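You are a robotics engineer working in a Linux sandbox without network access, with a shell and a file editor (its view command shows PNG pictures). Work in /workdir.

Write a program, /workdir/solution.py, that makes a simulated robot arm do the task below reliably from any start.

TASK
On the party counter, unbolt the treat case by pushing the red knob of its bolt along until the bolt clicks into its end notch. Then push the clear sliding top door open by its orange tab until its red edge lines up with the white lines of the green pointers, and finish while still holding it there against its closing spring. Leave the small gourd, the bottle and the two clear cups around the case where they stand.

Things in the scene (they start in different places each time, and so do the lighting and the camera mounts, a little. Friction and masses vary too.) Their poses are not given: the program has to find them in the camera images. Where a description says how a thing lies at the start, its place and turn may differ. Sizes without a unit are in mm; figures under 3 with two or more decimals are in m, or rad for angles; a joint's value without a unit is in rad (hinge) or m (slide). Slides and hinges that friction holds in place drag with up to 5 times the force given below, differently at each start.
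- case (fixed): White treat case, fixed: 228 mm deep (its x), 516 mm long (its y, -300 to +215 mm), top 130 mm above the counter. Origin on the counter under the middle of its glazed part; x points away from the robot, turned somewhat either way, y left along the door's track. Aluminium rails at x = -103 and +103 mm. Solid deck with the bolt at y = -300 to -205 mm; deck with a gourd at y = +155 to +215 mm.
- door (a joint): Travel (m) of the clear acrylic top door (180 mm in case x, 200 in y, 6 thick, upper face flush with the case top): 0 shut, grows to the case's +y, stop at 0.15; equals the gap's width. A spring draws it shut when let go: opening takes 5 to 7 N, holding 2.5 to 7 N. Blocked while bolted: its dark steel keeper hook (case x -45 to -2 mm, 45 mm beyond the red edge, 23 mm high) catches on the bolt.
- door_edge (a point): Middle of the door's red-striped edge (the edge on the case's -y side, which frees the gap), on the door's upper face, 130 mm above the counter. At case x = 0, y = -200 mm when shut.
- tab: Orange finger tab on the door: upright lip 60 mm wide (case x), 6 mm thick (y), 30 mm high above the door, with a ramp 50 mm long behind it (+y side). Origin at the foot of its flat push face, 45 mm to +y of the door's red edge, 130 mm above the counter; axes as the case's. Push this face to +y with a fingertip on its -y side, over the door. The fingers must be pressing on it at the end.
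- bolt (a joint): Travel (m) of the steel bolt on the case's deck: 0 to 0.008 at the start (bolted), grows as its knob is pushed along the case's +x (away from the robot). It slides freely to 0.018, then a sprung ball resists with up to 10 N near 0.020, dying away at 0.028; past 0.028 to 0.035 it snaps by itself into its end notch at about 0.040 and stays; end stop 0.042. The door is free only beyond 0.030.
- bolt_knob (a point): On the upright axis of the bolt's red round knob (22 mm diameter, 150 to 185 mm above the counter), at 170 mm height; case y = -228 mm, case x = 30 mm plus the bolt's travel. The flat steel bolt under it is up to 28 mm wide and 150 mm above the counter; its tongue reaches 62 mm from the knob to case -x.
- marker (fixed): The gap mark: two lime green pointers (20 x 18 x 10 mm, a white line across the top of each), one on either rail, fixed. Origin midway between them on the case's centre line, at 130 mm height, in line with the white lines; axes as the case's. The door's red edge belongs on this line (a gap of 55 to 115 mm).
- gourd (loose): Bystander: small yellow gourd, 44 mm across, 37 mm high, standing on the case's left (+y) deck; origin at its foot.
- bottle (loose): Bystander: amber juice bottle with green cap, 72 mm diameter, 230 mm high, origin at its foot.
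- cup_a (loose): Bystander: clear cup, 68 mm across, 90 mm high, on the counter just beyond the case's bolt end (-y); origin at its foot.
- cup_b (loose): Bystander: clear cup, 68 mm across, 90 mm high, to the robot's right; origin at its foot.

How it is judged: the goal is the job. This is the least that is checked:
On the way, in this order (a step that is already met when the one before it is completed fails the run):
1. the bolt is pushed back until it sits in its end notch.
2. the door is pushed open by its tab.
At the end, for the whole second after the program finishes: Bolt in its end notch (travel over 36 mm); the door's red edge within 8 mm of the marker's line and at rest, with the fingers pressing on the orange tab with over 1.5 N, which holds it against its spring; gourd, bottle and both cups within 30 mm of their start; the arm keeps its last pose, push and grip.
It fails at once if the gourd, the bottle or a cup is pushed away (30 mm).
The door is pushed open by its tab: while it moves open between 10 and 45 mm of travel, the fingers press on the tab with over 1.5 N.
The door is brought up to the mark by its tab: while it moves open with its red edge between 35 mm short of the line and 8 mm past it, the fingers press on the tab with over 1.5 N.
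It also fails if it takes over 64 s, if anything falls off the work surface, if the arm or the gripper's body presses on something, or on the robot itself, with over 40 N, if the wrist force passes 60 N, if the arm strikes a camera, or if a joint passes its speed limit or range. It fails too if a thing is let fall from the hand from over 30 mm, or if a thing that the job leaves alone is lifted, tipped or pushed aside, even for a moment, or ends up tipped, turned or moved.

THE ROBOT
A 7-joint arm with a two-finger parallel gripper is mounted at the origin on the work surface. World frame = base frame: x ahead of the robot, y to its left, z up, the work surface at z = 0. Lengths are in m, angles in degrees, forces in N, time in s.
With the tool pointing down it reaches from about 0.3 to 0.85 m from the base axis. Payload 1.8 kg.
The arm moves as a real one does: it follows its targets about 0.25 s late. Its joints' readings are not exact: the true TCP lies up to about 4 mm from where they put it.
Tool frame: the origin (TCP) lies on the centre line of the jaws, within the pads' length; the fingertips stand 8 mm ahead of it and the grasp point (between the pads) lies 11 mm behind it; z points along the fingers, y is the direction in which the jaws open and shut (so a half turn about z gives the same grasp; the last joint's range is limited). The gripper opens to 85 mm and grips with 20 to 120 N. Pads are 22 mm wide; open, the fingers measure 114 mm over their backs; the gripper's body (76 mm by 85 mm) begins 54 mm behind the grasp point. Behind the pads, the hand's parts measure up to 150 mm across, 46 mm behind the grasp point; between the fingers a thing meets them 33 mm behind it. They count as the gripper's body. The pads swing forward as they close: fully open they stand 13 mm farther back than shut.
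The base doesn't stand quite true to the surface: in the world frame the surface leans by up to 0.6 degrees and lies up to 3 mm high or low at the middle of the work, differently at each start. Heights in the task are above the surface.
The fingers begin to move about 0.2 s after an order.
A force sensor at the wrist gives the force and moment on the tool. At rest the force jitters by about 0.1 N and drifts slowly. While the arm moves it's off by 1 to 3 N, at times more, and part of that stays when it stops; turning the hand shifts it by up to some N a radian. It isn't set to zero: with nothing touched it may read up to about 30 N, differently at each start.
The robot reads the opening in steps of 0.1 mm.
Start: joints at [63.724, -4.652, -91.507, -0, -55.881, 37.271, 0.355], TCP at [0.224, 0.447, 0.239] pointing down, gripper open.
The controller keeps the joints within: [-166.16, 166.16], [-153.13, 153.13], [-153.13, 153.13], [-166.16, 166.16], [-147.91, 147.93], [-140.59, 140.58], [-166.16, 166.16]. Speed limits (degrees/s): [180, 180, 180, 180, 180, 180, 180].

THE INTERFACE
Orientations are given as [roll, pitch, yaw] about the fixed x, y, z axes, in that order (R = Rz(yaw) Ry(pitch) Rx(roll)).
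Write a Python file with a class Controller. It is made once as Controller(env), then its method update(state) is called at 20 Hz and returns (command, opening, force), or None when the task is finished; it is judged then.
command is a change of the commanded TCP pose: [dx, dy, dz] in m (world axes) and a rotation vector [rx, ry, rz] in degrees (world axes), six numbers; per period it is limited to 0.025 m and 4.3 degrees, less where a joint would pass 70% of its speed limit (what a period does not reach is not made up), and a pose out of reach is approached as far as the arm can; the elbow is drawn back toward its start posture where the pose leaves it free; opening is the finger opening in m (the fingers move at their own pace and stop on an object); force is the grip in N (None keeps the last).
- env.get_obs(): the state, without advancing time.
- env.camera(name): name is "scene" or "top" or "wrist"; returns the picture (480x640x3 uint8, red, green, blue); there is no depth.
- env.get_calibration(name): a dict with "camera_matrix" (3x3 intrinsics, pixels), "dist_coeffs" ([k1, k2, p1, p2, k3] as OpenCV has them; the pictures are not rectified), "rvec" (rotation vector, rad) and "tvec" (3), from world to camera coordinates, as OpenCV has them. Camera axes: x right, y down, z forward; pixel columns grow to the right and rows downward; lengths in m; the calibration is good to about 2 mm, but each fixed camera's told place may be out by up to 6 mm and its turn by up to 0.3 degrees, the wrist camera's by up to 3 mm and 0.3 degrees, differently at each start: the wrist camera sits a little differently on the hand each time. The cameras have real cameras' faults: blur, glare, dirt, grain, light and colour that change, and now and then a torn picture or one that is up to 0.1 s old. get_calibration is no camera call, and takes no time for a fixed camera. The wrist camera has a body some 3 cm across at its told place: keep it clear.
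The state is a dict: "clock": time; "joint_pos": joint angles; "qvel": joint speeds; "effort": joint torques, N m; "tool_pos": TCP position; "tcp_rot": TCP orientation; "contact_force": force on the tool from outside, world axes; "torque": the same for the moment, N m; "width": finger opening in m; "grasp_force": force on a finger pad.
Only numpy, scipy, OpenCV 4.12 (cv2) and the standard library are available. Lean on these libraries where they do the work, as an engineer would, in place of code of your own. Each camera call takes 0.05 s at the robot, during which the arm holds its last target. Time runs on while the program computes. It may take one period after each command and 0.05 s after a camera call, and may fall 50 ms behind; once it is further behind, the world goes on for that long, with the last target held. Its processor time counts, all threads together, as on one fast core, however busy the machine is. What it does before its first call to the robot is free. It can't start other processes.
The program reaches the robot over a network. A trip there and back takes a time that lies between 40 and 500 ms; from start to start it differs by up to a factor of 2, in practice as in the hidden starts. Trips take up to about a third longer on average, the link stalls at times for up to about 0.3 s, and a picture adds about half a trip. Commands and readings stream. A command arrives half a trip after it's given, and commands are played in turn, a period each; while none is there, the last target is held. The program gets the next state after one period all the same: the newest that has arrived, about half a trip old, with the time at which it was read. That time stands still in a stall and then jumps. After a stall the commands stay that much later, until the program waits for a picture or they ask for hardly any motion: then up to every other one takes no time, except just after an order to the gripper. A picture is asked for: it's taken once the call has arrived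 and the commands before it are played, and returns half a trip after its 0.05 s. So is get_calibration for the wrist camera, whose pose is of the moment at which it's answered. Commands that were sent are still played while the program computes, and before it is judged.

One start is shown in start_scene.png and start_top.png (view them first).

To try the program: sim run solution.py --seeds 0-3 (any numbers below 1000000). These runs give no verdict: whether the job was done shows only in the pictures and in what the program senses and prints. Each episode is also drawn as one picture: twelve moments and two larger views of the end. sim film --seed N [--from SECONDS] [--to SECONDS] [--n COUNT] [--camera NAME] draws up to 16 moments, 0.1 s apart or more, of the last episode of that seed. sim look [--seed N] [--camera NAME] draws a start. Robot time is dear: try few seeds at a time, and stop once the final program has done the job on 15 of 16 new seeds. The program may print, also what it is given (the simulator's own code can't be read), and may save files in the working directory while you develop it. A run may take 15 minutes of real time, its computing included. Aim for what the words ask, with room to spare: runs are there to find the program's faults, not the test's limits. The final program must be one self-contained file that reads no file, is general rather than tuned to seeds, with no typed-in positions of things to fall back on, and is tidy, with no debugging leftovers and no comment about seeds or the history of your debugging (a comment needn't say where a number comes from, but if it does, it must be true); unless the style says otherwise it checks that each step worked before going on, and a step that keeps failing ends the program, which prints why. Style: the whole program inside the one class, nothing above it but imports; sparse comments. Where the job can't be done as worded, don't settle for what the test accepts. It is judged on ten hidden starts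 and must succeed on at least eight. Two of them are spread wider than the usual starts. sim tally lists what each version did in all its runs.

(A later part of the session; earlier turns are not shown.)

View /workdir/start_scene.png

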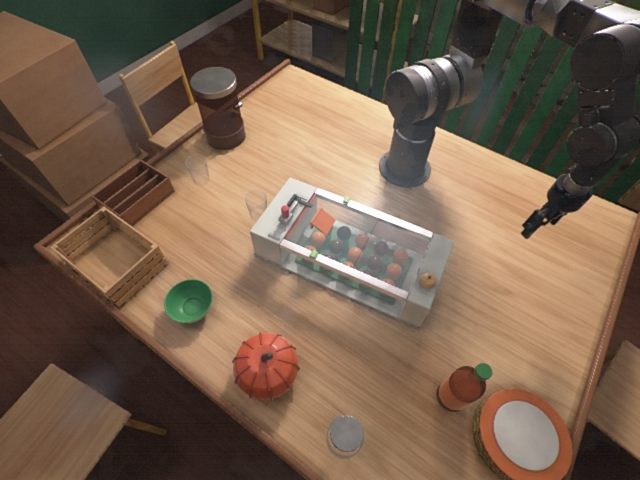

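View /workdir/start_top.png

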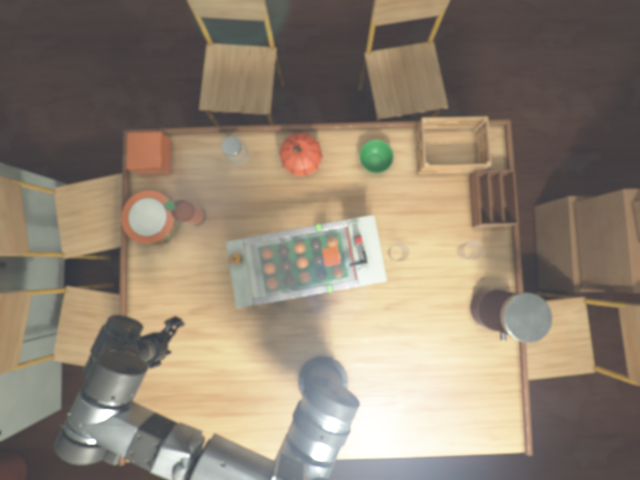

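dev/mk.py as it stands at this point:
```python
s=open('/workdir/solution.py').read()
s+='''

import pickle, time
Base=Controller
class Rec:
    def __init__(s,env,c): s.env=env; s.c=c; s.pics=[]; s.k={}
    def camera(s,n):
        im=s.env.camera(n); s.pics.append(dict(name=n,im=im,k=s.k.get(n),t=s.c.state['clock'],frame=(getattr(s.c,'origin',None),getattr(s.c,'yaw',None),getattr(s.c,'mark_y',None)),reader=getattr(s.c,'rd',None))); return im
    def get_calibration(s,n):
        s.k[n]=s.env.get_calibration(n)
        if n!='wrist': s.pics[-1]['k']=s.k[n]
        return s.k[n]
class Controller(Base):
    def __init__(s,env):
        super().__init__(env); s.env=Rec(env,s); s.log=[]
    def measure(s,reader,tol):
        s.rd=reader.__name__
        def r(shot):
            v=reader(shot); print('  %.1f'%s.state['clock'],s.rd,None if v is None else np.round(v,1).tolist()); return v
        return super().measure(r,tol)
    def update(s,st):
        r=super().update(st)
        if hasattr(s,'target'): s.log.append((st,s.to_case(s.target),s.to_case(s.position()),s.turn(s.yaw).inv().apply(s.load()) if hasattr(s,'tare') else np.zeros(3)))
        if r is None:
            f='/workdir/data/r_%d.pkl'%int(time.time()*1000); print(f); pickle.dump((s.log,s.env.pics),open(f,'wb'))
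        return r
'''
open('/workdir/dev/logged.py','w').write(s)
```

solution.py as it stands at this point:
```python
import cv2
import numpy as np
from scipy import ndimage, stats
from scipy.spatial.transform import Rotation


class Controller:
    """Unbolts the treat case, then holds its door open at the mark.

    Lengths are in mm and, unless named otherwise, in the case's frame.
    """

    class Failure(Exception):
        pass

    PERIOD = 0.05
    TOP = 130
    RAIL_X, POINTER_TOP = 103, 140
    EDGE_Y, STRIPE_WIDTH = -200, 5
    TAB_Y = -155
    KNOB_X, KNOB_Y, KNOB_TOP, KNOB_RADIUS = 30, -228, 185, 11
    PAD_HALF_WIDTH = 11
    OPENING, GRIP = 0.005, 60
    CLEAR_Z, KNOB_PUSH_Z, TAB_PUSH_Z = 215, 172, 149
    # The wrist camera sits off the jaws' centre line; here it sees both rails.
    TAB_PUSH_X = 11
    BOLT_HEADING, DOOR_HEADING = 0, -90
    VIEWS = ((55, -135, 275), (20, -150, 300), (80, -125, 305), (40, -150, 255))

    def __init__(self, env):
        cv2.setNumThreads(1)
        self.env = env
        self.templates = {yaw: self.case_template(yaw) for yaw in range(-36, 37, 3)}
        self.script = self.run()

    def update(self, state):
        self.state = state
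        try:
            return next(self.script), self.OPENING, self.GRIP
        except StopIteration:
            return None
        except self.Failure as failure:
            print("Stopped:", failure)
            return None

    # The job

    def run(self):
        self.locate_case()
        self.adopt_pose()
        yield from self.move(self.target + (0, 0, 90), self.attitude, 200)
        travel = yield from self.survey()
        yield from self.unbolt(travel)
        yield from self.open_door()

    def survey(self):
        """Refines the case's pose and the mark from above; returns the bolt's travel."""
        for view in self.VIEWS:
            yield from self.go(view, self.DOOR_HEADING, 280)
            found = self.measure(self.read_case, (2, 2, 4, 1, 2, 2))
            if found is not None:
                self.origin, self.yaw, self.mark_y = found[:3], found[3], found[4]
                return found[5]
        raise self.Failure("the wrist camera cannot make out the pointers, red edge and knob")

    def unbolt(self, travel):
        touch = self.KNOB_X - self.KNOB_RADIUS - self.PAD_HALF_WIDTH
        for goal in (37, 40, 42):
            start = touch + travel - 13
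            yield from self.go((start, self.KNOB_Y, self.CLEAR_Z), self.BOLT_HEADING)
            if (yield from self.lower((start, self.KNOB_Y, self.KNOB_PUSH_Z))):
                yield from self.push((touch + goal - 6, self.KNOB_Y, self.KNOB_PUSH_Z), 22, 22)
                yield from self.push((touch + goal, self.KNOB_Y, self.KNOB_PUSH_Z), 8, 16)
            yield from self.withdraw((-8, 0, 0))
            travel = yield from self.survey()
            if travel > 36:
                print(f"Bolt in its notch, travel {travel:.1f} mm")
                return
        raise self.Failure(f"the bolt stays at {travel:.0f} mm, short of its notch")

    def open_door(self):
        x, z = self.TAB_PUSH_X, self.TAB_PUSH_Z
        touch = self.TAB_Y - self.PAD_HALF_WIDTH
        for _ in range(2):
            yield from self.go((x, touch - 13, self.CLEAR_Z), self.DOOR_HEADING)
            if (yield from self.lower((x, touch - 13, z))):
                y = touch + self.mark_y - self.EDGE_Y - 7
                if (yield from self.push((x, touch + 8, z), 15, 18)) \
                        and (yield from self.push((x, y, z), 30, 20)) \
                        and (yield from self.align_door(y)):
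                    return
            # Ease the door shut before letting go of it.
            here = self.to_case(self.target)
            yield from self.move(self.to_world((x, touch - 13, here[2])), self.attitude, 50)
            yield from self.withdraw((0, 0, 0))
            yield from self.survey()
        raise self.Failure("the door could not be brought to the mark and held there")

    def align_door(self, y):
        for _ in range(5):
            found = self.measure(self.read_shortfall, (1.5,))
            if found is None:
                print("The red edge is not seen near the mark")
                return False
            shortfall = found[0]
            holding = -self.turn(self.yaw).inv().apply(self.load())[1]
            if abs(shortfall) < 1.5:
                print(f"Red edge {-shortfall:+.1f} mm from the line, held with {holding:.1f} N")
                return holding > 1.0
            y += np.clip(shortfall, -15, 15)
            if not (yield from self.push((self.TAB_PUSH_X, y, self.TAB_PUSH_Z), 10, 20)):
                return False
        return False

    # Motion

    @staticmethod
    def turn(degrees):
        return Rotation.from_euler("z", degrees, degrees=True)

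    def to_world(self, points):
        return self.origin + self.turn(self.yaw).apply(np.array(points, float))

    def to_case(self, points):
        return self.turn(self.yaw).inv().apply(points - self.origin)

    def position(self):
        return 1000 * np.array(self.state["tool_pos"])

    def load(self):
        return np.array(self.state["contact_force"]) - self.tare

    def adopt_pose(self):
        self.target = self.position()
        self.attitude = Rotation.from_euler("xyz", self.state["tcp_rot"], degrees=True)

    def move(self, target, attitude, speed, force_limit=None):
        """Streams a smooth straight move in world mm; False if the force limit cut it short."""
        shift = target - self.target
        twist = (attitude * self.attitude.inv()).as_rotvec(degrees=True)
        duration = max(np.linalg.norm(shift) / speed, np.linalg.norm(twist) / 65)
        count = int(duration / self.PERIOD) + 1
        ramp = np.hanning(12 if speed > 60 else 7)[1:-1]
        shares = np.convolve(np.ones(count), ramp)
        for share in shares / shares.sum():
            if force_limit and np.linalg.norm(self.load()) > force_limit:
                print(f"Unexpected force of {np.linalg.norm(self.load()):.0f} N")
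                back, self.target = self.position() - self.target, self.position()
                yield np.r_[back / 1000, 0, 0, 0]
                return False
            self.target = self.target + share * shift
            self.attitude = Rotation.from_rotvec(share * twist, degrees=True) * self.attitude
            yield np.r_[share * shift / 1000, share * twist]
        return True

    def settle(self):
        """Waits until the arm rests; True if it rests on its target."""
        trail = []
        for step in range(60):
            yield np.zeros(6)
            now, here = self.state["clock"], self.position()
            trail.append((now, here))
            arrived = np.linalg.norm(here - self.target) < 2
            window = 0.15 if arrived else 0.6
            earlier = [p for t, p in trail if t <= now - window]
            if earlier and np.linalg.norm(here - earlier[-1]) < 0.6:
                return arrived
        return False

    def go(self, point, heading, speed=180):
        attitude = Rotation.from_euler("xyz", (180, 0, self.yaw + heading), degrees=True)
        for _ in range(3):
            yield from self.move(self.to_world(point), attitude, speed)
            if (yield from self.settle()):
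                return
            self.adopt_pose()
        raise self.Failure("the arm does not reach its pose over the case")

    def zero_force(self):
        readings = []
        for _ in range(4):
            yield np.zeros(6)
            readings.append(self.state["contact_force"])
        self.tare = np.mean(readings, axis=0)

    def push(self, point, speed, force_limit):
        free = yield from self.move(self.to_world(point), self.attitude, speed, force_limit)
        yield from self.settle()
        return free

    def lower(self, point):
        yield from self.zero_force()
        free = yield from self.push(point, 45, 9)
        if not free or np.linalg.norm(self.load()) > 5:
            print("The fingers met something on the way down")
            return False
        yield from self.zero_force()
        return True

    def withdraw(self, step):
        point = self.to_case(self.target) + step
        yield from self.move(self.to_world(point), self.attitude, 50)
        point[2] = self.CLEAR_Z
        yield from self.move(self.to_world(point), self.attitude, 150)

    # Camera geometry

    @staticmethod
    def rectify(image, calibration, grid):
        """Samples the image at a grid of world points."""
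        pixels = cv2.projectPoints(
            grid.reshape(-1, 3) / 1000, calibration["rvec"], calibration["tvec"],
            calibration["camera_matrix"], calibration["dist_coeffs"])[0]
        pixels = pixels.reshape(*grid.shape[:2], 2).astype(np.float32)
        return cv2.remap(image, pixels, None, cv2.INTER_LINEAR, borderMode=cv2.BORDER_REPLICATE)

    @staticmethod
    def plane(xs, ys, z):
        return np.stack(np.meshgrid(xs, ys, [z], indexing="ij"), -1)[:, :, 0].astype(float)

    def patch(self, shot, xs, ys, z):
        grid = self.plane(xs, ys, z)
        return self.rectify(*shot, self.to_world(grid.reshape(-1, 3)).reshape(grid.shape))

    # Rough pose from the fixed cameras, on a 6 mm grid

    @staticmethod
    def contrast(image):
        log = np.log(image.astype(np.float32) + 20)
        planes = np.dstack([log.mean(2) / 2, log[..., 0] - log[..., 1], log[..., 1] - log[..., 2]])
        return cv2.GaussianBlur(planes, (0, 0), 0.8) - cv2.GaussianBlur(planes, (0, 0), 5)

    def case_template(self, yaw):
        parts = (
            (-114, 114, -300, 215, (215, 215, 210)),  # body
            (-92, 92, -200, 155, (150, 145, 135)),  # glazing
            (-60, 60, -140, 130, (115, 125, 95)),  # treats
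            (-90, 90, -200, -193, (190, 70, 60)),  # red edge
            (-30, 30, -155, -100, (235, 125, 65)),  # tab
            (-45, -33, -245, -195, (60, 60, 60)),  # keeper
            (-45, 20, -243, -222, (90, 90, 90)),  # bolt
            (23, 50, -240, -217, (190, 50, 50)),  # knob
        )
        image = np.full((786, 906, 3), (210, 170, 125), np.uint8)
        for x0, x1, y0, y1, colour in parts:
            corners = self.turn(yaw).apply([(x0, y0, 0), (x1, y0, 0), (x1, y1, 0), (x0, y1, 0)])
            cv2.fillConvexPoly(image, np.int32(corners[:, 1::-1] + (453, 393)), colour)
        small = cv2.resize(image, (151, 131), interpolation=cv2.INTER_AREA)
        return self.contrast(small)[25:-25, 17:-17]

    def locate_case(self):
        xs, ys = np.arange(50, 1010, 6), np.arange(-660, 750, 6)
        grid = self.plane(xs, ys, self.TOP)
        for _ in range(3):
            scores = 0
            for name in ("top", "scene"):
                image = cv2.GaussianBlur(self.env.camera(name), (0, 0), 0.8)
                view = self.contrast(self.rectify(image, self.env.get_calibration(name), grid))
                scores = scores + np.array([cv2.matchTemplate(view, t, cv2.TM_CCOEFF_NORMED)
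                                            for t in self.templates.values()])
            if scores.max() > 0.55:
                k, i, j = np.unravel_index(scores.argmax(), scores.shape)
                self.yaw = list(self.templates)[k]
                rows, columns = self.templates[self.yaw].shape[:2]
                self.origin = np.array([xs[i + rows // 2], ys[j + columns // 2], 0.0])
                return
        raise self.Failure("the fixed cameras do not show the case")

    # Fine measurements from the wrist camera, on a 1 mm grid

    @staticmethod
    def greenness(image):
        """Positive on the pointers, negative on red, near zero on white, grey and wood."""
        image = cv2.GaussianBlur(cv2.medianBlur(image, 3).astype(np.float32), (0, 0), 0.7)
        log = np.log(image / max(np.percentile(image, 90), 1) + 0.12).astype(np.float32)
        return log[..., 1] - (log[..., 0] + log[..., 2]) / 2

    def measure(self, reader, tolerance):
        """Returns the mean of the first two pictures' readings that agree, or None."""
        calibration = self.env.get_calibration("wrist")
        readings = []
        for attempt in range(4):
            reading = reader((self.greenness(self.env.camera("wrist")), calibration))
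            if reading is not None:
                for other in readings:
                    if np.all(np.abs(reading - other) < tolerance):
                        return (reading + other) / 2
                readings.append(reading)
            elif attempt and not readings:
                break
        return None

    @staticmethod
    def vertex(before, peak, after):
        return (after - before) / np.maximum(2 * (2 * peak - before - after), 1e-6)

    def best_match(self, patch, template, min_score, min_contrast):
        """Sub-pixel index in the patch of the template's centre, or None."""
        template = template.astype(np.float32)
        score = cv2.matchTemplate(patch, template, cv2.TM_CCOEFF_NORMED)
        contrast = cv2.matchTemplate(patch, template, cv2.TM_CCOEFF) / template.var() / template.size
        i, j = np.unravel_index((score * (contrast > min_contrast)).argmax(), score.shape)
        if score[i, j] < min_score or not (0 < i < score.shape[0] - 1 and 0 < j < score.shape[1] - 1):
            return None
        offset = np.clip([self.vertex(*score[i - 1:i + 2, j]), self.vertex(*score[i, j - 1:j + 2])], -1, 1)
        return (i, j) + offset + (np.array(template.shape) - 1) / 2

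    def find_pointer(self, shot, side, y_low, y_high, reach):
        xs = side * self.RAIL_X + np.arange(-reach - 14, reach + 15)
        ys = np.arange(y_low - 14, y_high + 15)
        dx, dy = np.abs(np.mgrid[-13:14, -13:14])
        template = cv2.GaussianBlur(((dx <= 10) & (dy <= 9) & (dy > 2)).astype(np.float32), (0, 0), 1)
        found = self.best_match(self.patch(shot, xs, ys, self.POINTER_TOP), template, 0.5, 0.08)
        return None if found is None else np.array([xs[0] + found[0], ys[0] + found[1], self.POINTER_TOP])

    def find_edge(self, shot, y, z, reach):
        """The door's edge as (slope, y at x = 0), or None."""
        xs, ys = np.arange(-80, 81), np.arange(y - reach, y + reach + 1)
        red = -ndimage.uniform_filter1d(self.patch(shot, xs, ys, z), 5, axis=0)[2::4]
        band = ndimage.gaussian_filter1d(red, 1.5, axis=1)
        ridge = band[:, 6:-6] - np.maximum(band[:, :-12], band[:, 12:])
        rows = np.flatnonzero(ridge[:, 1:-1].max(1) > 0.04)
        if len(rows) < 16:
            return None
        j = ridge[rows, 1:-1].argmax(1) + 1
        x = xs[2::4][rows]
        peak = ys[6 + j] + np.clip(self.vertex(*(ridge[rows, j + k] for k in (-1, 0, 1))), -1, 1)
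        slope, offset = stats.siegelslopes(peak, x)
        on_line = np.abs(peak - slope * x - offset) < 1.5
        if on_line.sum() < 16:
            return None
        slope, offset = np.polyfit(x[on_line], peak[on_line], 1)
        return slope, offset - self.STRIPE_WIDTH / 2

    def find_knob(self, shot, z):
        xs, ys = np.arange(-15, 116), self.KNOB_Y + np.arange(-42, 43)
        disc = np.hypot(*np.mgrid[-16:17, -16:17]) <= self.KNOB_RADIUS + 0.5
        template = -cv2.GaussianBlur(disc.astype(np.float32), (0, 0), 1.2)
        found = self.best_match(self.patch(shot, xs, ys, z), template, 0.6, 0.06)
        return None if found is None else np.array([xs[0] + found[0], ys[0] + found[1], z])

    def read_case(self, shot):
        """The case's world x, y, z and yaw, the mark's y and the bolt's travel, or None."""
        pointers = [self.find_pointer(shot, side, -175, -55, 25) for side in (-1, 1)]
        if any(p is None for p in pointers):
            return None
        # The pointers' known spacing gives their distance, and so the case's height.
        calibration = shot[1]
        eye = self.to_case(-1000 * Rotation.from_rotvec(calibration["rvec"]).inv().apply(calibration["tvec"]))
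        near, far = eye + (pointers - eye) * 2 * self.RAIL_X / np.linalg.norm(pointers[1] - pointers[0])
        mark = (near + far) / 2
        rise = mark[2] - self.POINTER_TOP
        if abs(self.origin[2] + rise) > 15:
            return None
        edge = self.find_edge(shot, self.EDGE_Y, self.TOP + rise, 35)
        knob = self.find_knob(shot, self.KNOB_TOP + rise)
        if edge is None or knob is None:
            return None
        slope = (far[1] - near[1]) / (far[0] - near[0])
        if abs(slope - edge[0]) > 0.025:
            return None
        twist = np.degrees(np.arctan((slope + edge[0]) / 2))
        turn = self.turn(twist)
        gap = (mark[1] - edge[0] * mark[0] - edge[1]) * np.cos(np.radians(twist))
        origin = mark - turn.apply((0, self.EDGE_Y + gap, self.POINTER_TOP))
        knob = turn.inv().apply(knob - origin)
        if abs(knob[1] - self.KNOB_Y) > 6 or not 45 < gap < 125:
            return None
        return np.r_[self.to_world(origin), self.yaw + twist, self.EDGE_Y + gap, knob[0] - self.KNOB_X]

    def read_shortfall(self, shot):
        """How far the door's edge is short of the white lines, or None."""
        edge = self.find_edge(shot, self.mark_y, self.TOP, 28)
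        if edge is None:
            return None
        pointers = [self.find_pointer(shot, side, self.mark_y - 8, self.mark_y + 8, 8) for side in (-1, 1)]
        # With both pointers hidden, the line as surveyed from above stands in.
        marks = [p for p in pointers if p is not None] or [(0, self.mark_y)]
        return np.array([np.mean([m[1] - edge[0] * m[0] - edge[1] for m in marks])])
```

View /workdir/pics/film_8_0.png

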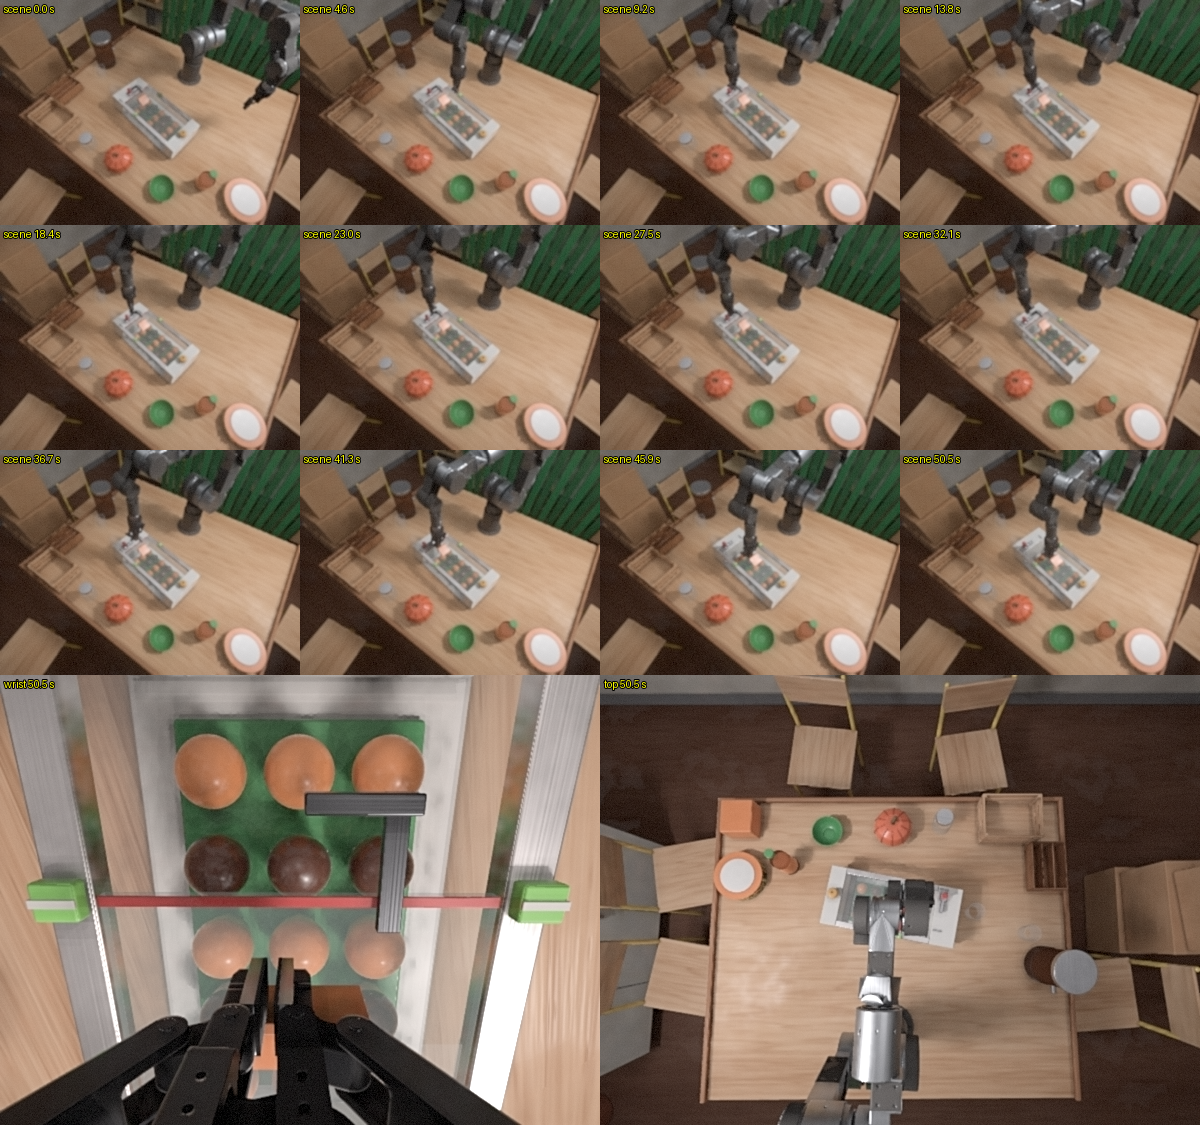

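```bash
cd /workdir; python3 - <<'E'
s=open('solution.py').read()
a=s.index("    def unbolt"); b=s.index("    def open_door")
s=s[:a]+'''    def unbolt(self, travel):
        y, z = self.KNOB_Y, self.KNOB_PUSH_Z
        touch = self.KNOB_X - self.KNOB_RADIUS - self.PAD_HALF_WIDTH
        for goal in (39, 44):
            start = touch + travel - 13
            yield from self.go((start, y, self.CLEAR_Z), self.BOLT_HEADING)
            if (yield from self.lower((start, y, z))):
                free = yield from self.move(self.to_world((touch + max(travel, 18), y, z)), self.attitude, 25, 25)
                # The arm gives and dips under the ball's load: lead it, and aim a little higher.
                for lead in (0, 5, 10, 15):
                    free = free and (yield from self.push((touch + goal + lead, y, z + 4), 16, 40))
                    if not free or self.to_case(self.position())[0] > touch + goal - 4:
                        break
            yield from self.withdraw((-8, 0, 0))
            travel = yield from self.survey()
            if travel > 35:
                print(f"Bolt in its notch, travel {travel:.1f} mm")
                return
        raise self.Failure(f"the bolt stays at {travel:.0f} mm, short of its notch")

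'''+s[b:]
s=s.replace("215, 172, 149","215, 171, 149")
open('solution.py','w').write(s)
E
cat > dev/sum.py <<'E'
import pickle,sys,numpy as np,glob,cv2
np.set_printoptions(precision=1,suppress=True)
n=int(sys.argv[1]); ims=[]
for fn in sorted(glob.glob('data/r_*'))[-n:]:
    log,pics=pickle.load(open(fn,'rb'))
    C=np.array([l[1] for l in log]);P=np.array([l[2] for l in log]);F=np.array([l[3] for l in log])
    b=(P[:,2]<182)&(P[:,1]<-215); d=(P[:,2]<158)&(P[:,1]>-160)
    if b.any() and d.any():
        i=np.flatnonzero(b)[F[b,0].argmin()]
        print(fn[-10:],'bolt peak',F[i],'at',P[i],'cmd',C[i],'maxx %.1f minz %.1f'%(P[b,0].max(),P[b,2].min()),'| door fy %.1f..%.1f max|F| %.1f minz %.1f end'%(F[d,1].min(),F[d,1].max(),np.linalg.norm(F[d],axis=1).max(),P[d,2].min()),P[-1])
    w=[p for p in pics if p['name']=='wrist']
    for p in (w[0],[q for q in w if q['reader']=='read_case'][-1],w[-1]):
        im=p['im'].astype('f4'); im=np.clip(im*max(1,200/np.percentile(im,95)),0,255).astype('u1')
        ims.append(cv2.putText(cv2.resize(im[:380,:,::-1],None,fx=.55,fy=.55,interpolation=cv2.INTER_AREA),fn[-10:-4],(5,200),0,.5,(255,255,0)))
while len(ims)%6: ims.append(ims[0]*0)
cv2.imwrite('m1.png',np.vstack([np.hstack(ims[i:i+6]) for i in range(0,len(ims),6)]))
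E
python3 dev/mk.py; sim run dev/logged.py --seeds 0,2,3,5 ; python3 dev/sum.py 4
```

View /workdir/m1.png

```text
seed 0: ran (37.49 s, 0.88 s of it while the program computed)
  peaks (forces smoothed over 0.04 s; joint_speed as a share of its limit): {'wrist_N': 18.56, 'joint_speed': 0.4}
  printed:
      7.8 read_case [493.6, 33.6, 4.1, -10.8, -90.1, 1.1]
      7.8 read_case [493.6, 33.6, 4.2, -10.8, -90.1, 1.1]
      20.8 read_case [493.7, 33.6, 3.8, -10.8, -90.1, 38.1]
      20.8 read_case [493.7, 33.6, 3.8, -10.8, -90.1, 38.1]
    Bolt in its notch, travel 38.1 mm
      33.0 read_shortfall [6.5]
      33.0 read_shortfall [6.5]
      35.3 read_shortfall [-0.1]
      35.3 read_shortfall [-0.1]
    Red edge +0.1 mm from the line, held with 6.2 N
    /workdir/data/r_1799218513812.pkl
seed 2: ran (37.35 s, 0.82 s of it while the program computed)
  peaks (forces smoothed over 0.04 s; joint_speed as a share of its limit): {'wrist_N': 16.12, 'joint_speed': 0.4}
  printed:
      7.9 read_case [537.8, 94.1, 0.5, -9.4, -101.1, 3.4]
      7.9 read_case [537.8, 94.1, 0.5, -9.4, -101.1, 3.4]
      21.1 read_case [537.8, 94.0, 0.6, -9.4, -101.1, 39.9]
      21.1 read_case [537.8, 94.0, 0.6, -9.4, -101.2, 39.9]
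    Bolt in its notch, travel 39.9 mm
      32.8 read_shortfall [5.4]
      32.8 read_shortfall [5.4]
      35.0 read_shortfall [0.0]
      35.0 read_shortfall [0.0]
    Red edge -0.0 mm from the line, held with 5.9 N
    /workdir/data/r_1799218528411.pkl
seed 3: ran (34.88 s, 0.46 s of it while the program computed)
  peaks (forces smoothed over 0.04 s; joint_speed as a share of its limit): {'wrist_N': 15.9, 'joint_speed': 0.39}
  printed:
      7.1 read_case [535.6, 49.7, -0.9, 2.1, -118.7, -0.2]
      7.1 read_case [535.6, 49.7, -0.8, 2.1, -118.7, -0.2]
      20.3 read_case [535.5, 49.7, -1.3, 2.1, -118.6, 38.7]
      20.3 read_case [535.4, 49.7, -1.5, 2.1, -118.6, 38.7]
    Bolt in its notch, travel 38.7 mm
      30.6 read_shortfall [7.5]
      30.6 read_shortfall [7.5]
      32.8 read_shortfall [0.1]
      32.8 read_shortfall [0.1]
    Red edge -0.1 mm from the line, held with 6.3 N
    /workdir/data/r_1799218509516.pkl
seed 5: ran (37.08 s, 0.57 s of it while the program computed)
  peaks (forces smoothed over 0.04 s; joint_speed as a share of its limit): {'wrist_N': 15.93, 'joint_speed': 0.39}
  printed:
      8.0 read_case [619.3, 8.0, -2.2, -5.0, -121.9, 1.7]
      8.0 read_case [619.3, 8.1, -2.1, -5.0, -121.9, 1.8]
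      21.3 read_case [619.2, 8.0, -2.2, -5.0, -121.9, 37.0]
      21.3 read_case [618.6, 8.1, -2.5, -5.0, -121.9, 37.2]
    Bolt in its notch, travel 37.1 mm
      32.2 read_shortfall [8.9]
      32.2 read_shortfall [8.9]
      34.7 read_shortfall [0.0]
      34.7 read_shortfall [0.0]
    Red edge -0.0 mm from the line, held with 5.9 N
    /workdir/data/r_1799218516372.pkl
seed 0 drawn, picture: /workdir/pics/film_12_0.png
seed 2 drawn, picture: /workdir/pics/film_12_2.png
seed 3 drawn, picture: /workdir/pics/film_12_3.png
seed 5 drawn, picture: /workdir/pics/film_12_5.png
4 run
509516.pkl bolt peak [-15.2  -3.5   3.9] at [  25.9 -227.7  171.1] cmd [  46.7 -228.   174.9] maxx 46.7 minz 167.3 | door fy -6.5..-5.0 max|F| 7.6 minz 148.9 end [ 11.7 -85.1 149.1]
513812.pkl bolt peak [-18.1  -5.8   2.2] at [  27.5 -228.   171.3] cmd [  47. -228.  175.] maxx 47.5 minz 167.3 | door fy -6.4..-4.3 max|F| 9.3 minz 148.8 end [ 11.5 -57.7 149.8]
516372.pkl bolt peak [-15.8  -3.4   1.4] at [  29.1 -227.7  171. ] cmd [  47. -228.  175.] maxx 47.0 minz 166.7 | door fy -6.4..-4.8 max|F| 6.4 minz 148.6 end [ 10.7 -86.3 149.2]
528411.pkl bolt peak [-16.2  -1.6   3.2] at [  28.3 -227.8  171.4] cmd [  47. -228.  175.] maxx 47.9 minz 167.3 | door fy -5.9..-4.3 max|F| 9.4 minz 147.9 end [ 10.7 -69.3 148. ]
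```

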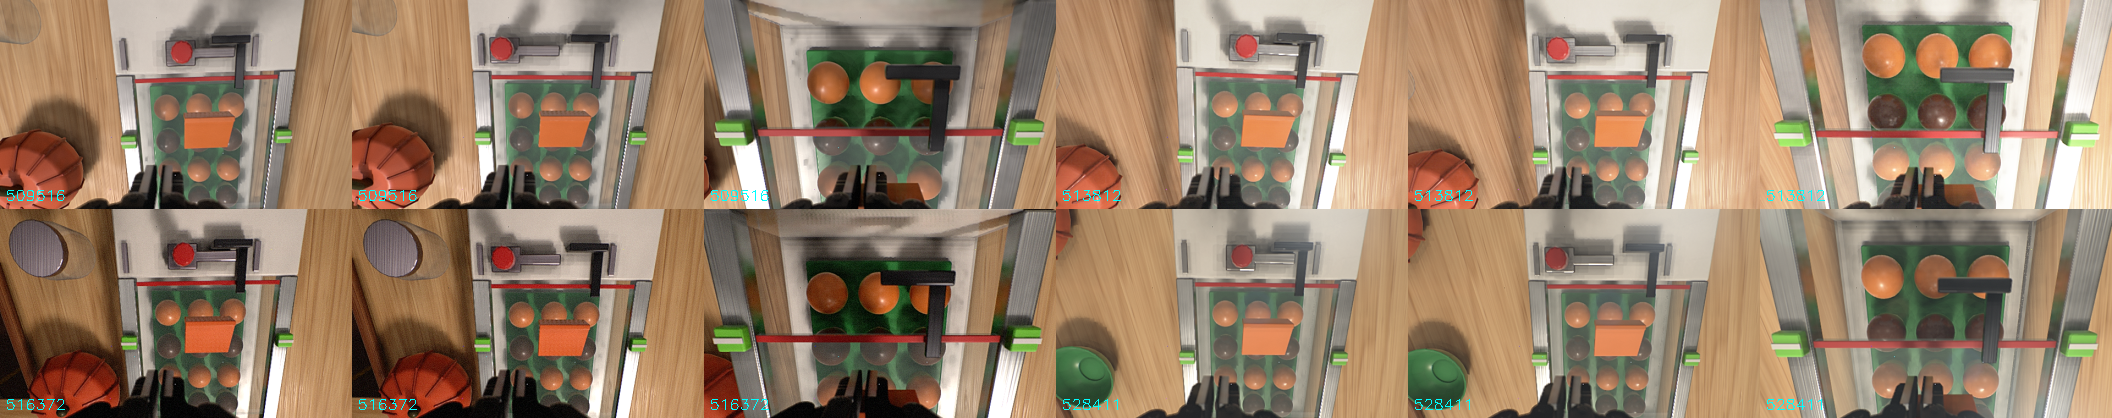

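```bash
cd /workdir; python3 - <<'E'
s=open('solution.py').read()
s=s.replace("215, 171, 149","215, 173, 149")
s=s.replace("for goal in (39, 44):","""# Friction can hold the bolt at the notch's rim, so aim just past its end stop.
        for goal in (self.BOLT_STOP + 3, self.BOLT_STOP + 7):""")
s=s.replace("for lead in (0, 5, 10, 15):","for lead in (0, 5, 10):")
s=s.replace("> touch + goal - 4:","> touch + self.BOLT_NOTCH:")
s=s.replace("travel > 35:","travel > self.BOLT_NOTCH:")
s=s.replace("    PAD_HALF_WIDTH = 11\n","    BOLT_NOTCH, BOLT_STOP = 36, 42\n    PAD_HALF_WIDTH = 11\n")
s=s.replace("self.withdraw((-8, 0, 0))","self.withdraw((-14, 0, 0))")
open('solution.py','w').write(s)
E
cat > dev/aug.py <<'E'
import sys; sys.path.insert(0,'.')
import cv2,numpy as np,pickle,glob
from solution import Controller
np.set_printoptions(precision=1,suppress=True,linewidth=150)
c=Controller(None); rng=np.random.default_rng(0)
def u8(x): return np.clip(x,0,255).astype('u1')
def nrm(im): return im*(220/np.percentile(im,90))
Y,X=np.mgrid[:480,:640]
def blob(s): return np.exp(-((X-rng.uniform(50,590))**2+(Y-rng.uniform(0,300))**2)/2/s**2)[...,None]
A={'over1.6':lambda i:nrm(i)*1.6,'over2.2':lambda i:nrm(i)*2.2,'dark':lambda i:nrm(i)*.1+rng.normal(0,2,i.shape),'blur3':lambda i:cv2.GaussianBlur(i,(0,0),3),
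'haze':lambda i:nrm(i)*.35+140,'glare':lambda i:nrm(i)*.8+170*blob(110),'dirt':lambda i:i*(1-.75*blob(30)),'green':lambda i:nrm(i)*[.8,1,.6],'red':lambda i:nrm(i)*[1.15,.8,.6]}
res={k:[] for k in A}
for fn in sorted(glob.glob('data/r_*'))[-12:]:
    log,pics=pickle.load(open(fn,'rb'))
    for p in [p for p in pics if p['name']=='wrist'][::2]:
        c.origin,c.yaw,c.mark_y=p['frame']; f=getattr(c,p['reader'])
        r0=f((c.greenness(p['im']),p['k']))
        if r0 is None: print('orig fails',fn); continue
        for k,a in A.items():
            r=f((c.greenness(u8(a(p['im'].astype('f4')))),p['k']))
            res[k].append((p['reader'],None if r is None else r-r0))
for k,v in res.items():
    for rd in ('read_case','read_shortfall'):
        w=[x[1] for x in v if x[0]==rd]; g=[x for x in w if x is not None]
        print(k,rd,len(g),'/',len(w),np.abs(g).max(0) if g else '')
E
python3 dev/aug.py
```

```text
over1.6 read_case 6 / 13 [0.4 0.1 1.8 0.1 0.1 0.6]
over1.6 read_shortfall 12 / 12 [1.3]
over2.2 read_case 2 / 13 [0.9 0.2 1.  0.  0.8 0.3]
over2.2 read_shortfall 10 / 12 [0.8]
dark read_case 13 / 13 [0.2 0.1 0.7 0.  0.3 0.4]
dark read_shortfall 12 / 12 [0.1]
blur3 read_case 13 / 13 [0.2 0.2 0.5 0.  0.3 0.3]
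blur3 read_shortfall 12 / 12 [0.2]
haze read_case 13 / 13 [0.4 0.1 1.  0.  0.1 0.3]
haze read_shortfall 12 / 12 [0.2]
glare read_case 9 / 13 [0.2 0.1 0.8 0.1 0.1 0.5]
glare read_shortfall 12 / 12 [0.2]
dirt read_case 13 / 13 [0.1 0.  0.3 0.  0.1 0. ]
dirt read_shortfall 12 / 12 [0.]
green read_case 13 / 13 [0.3 0.2 0.7 0.1 0.4 0.3]
green read_shortfall 12 / 12 [0.2]
red read_case 13 / 13 [0.2 0.  0.3 0.  0.2 0.2]
red read_shortfall 12 / 12 [0.1]
```

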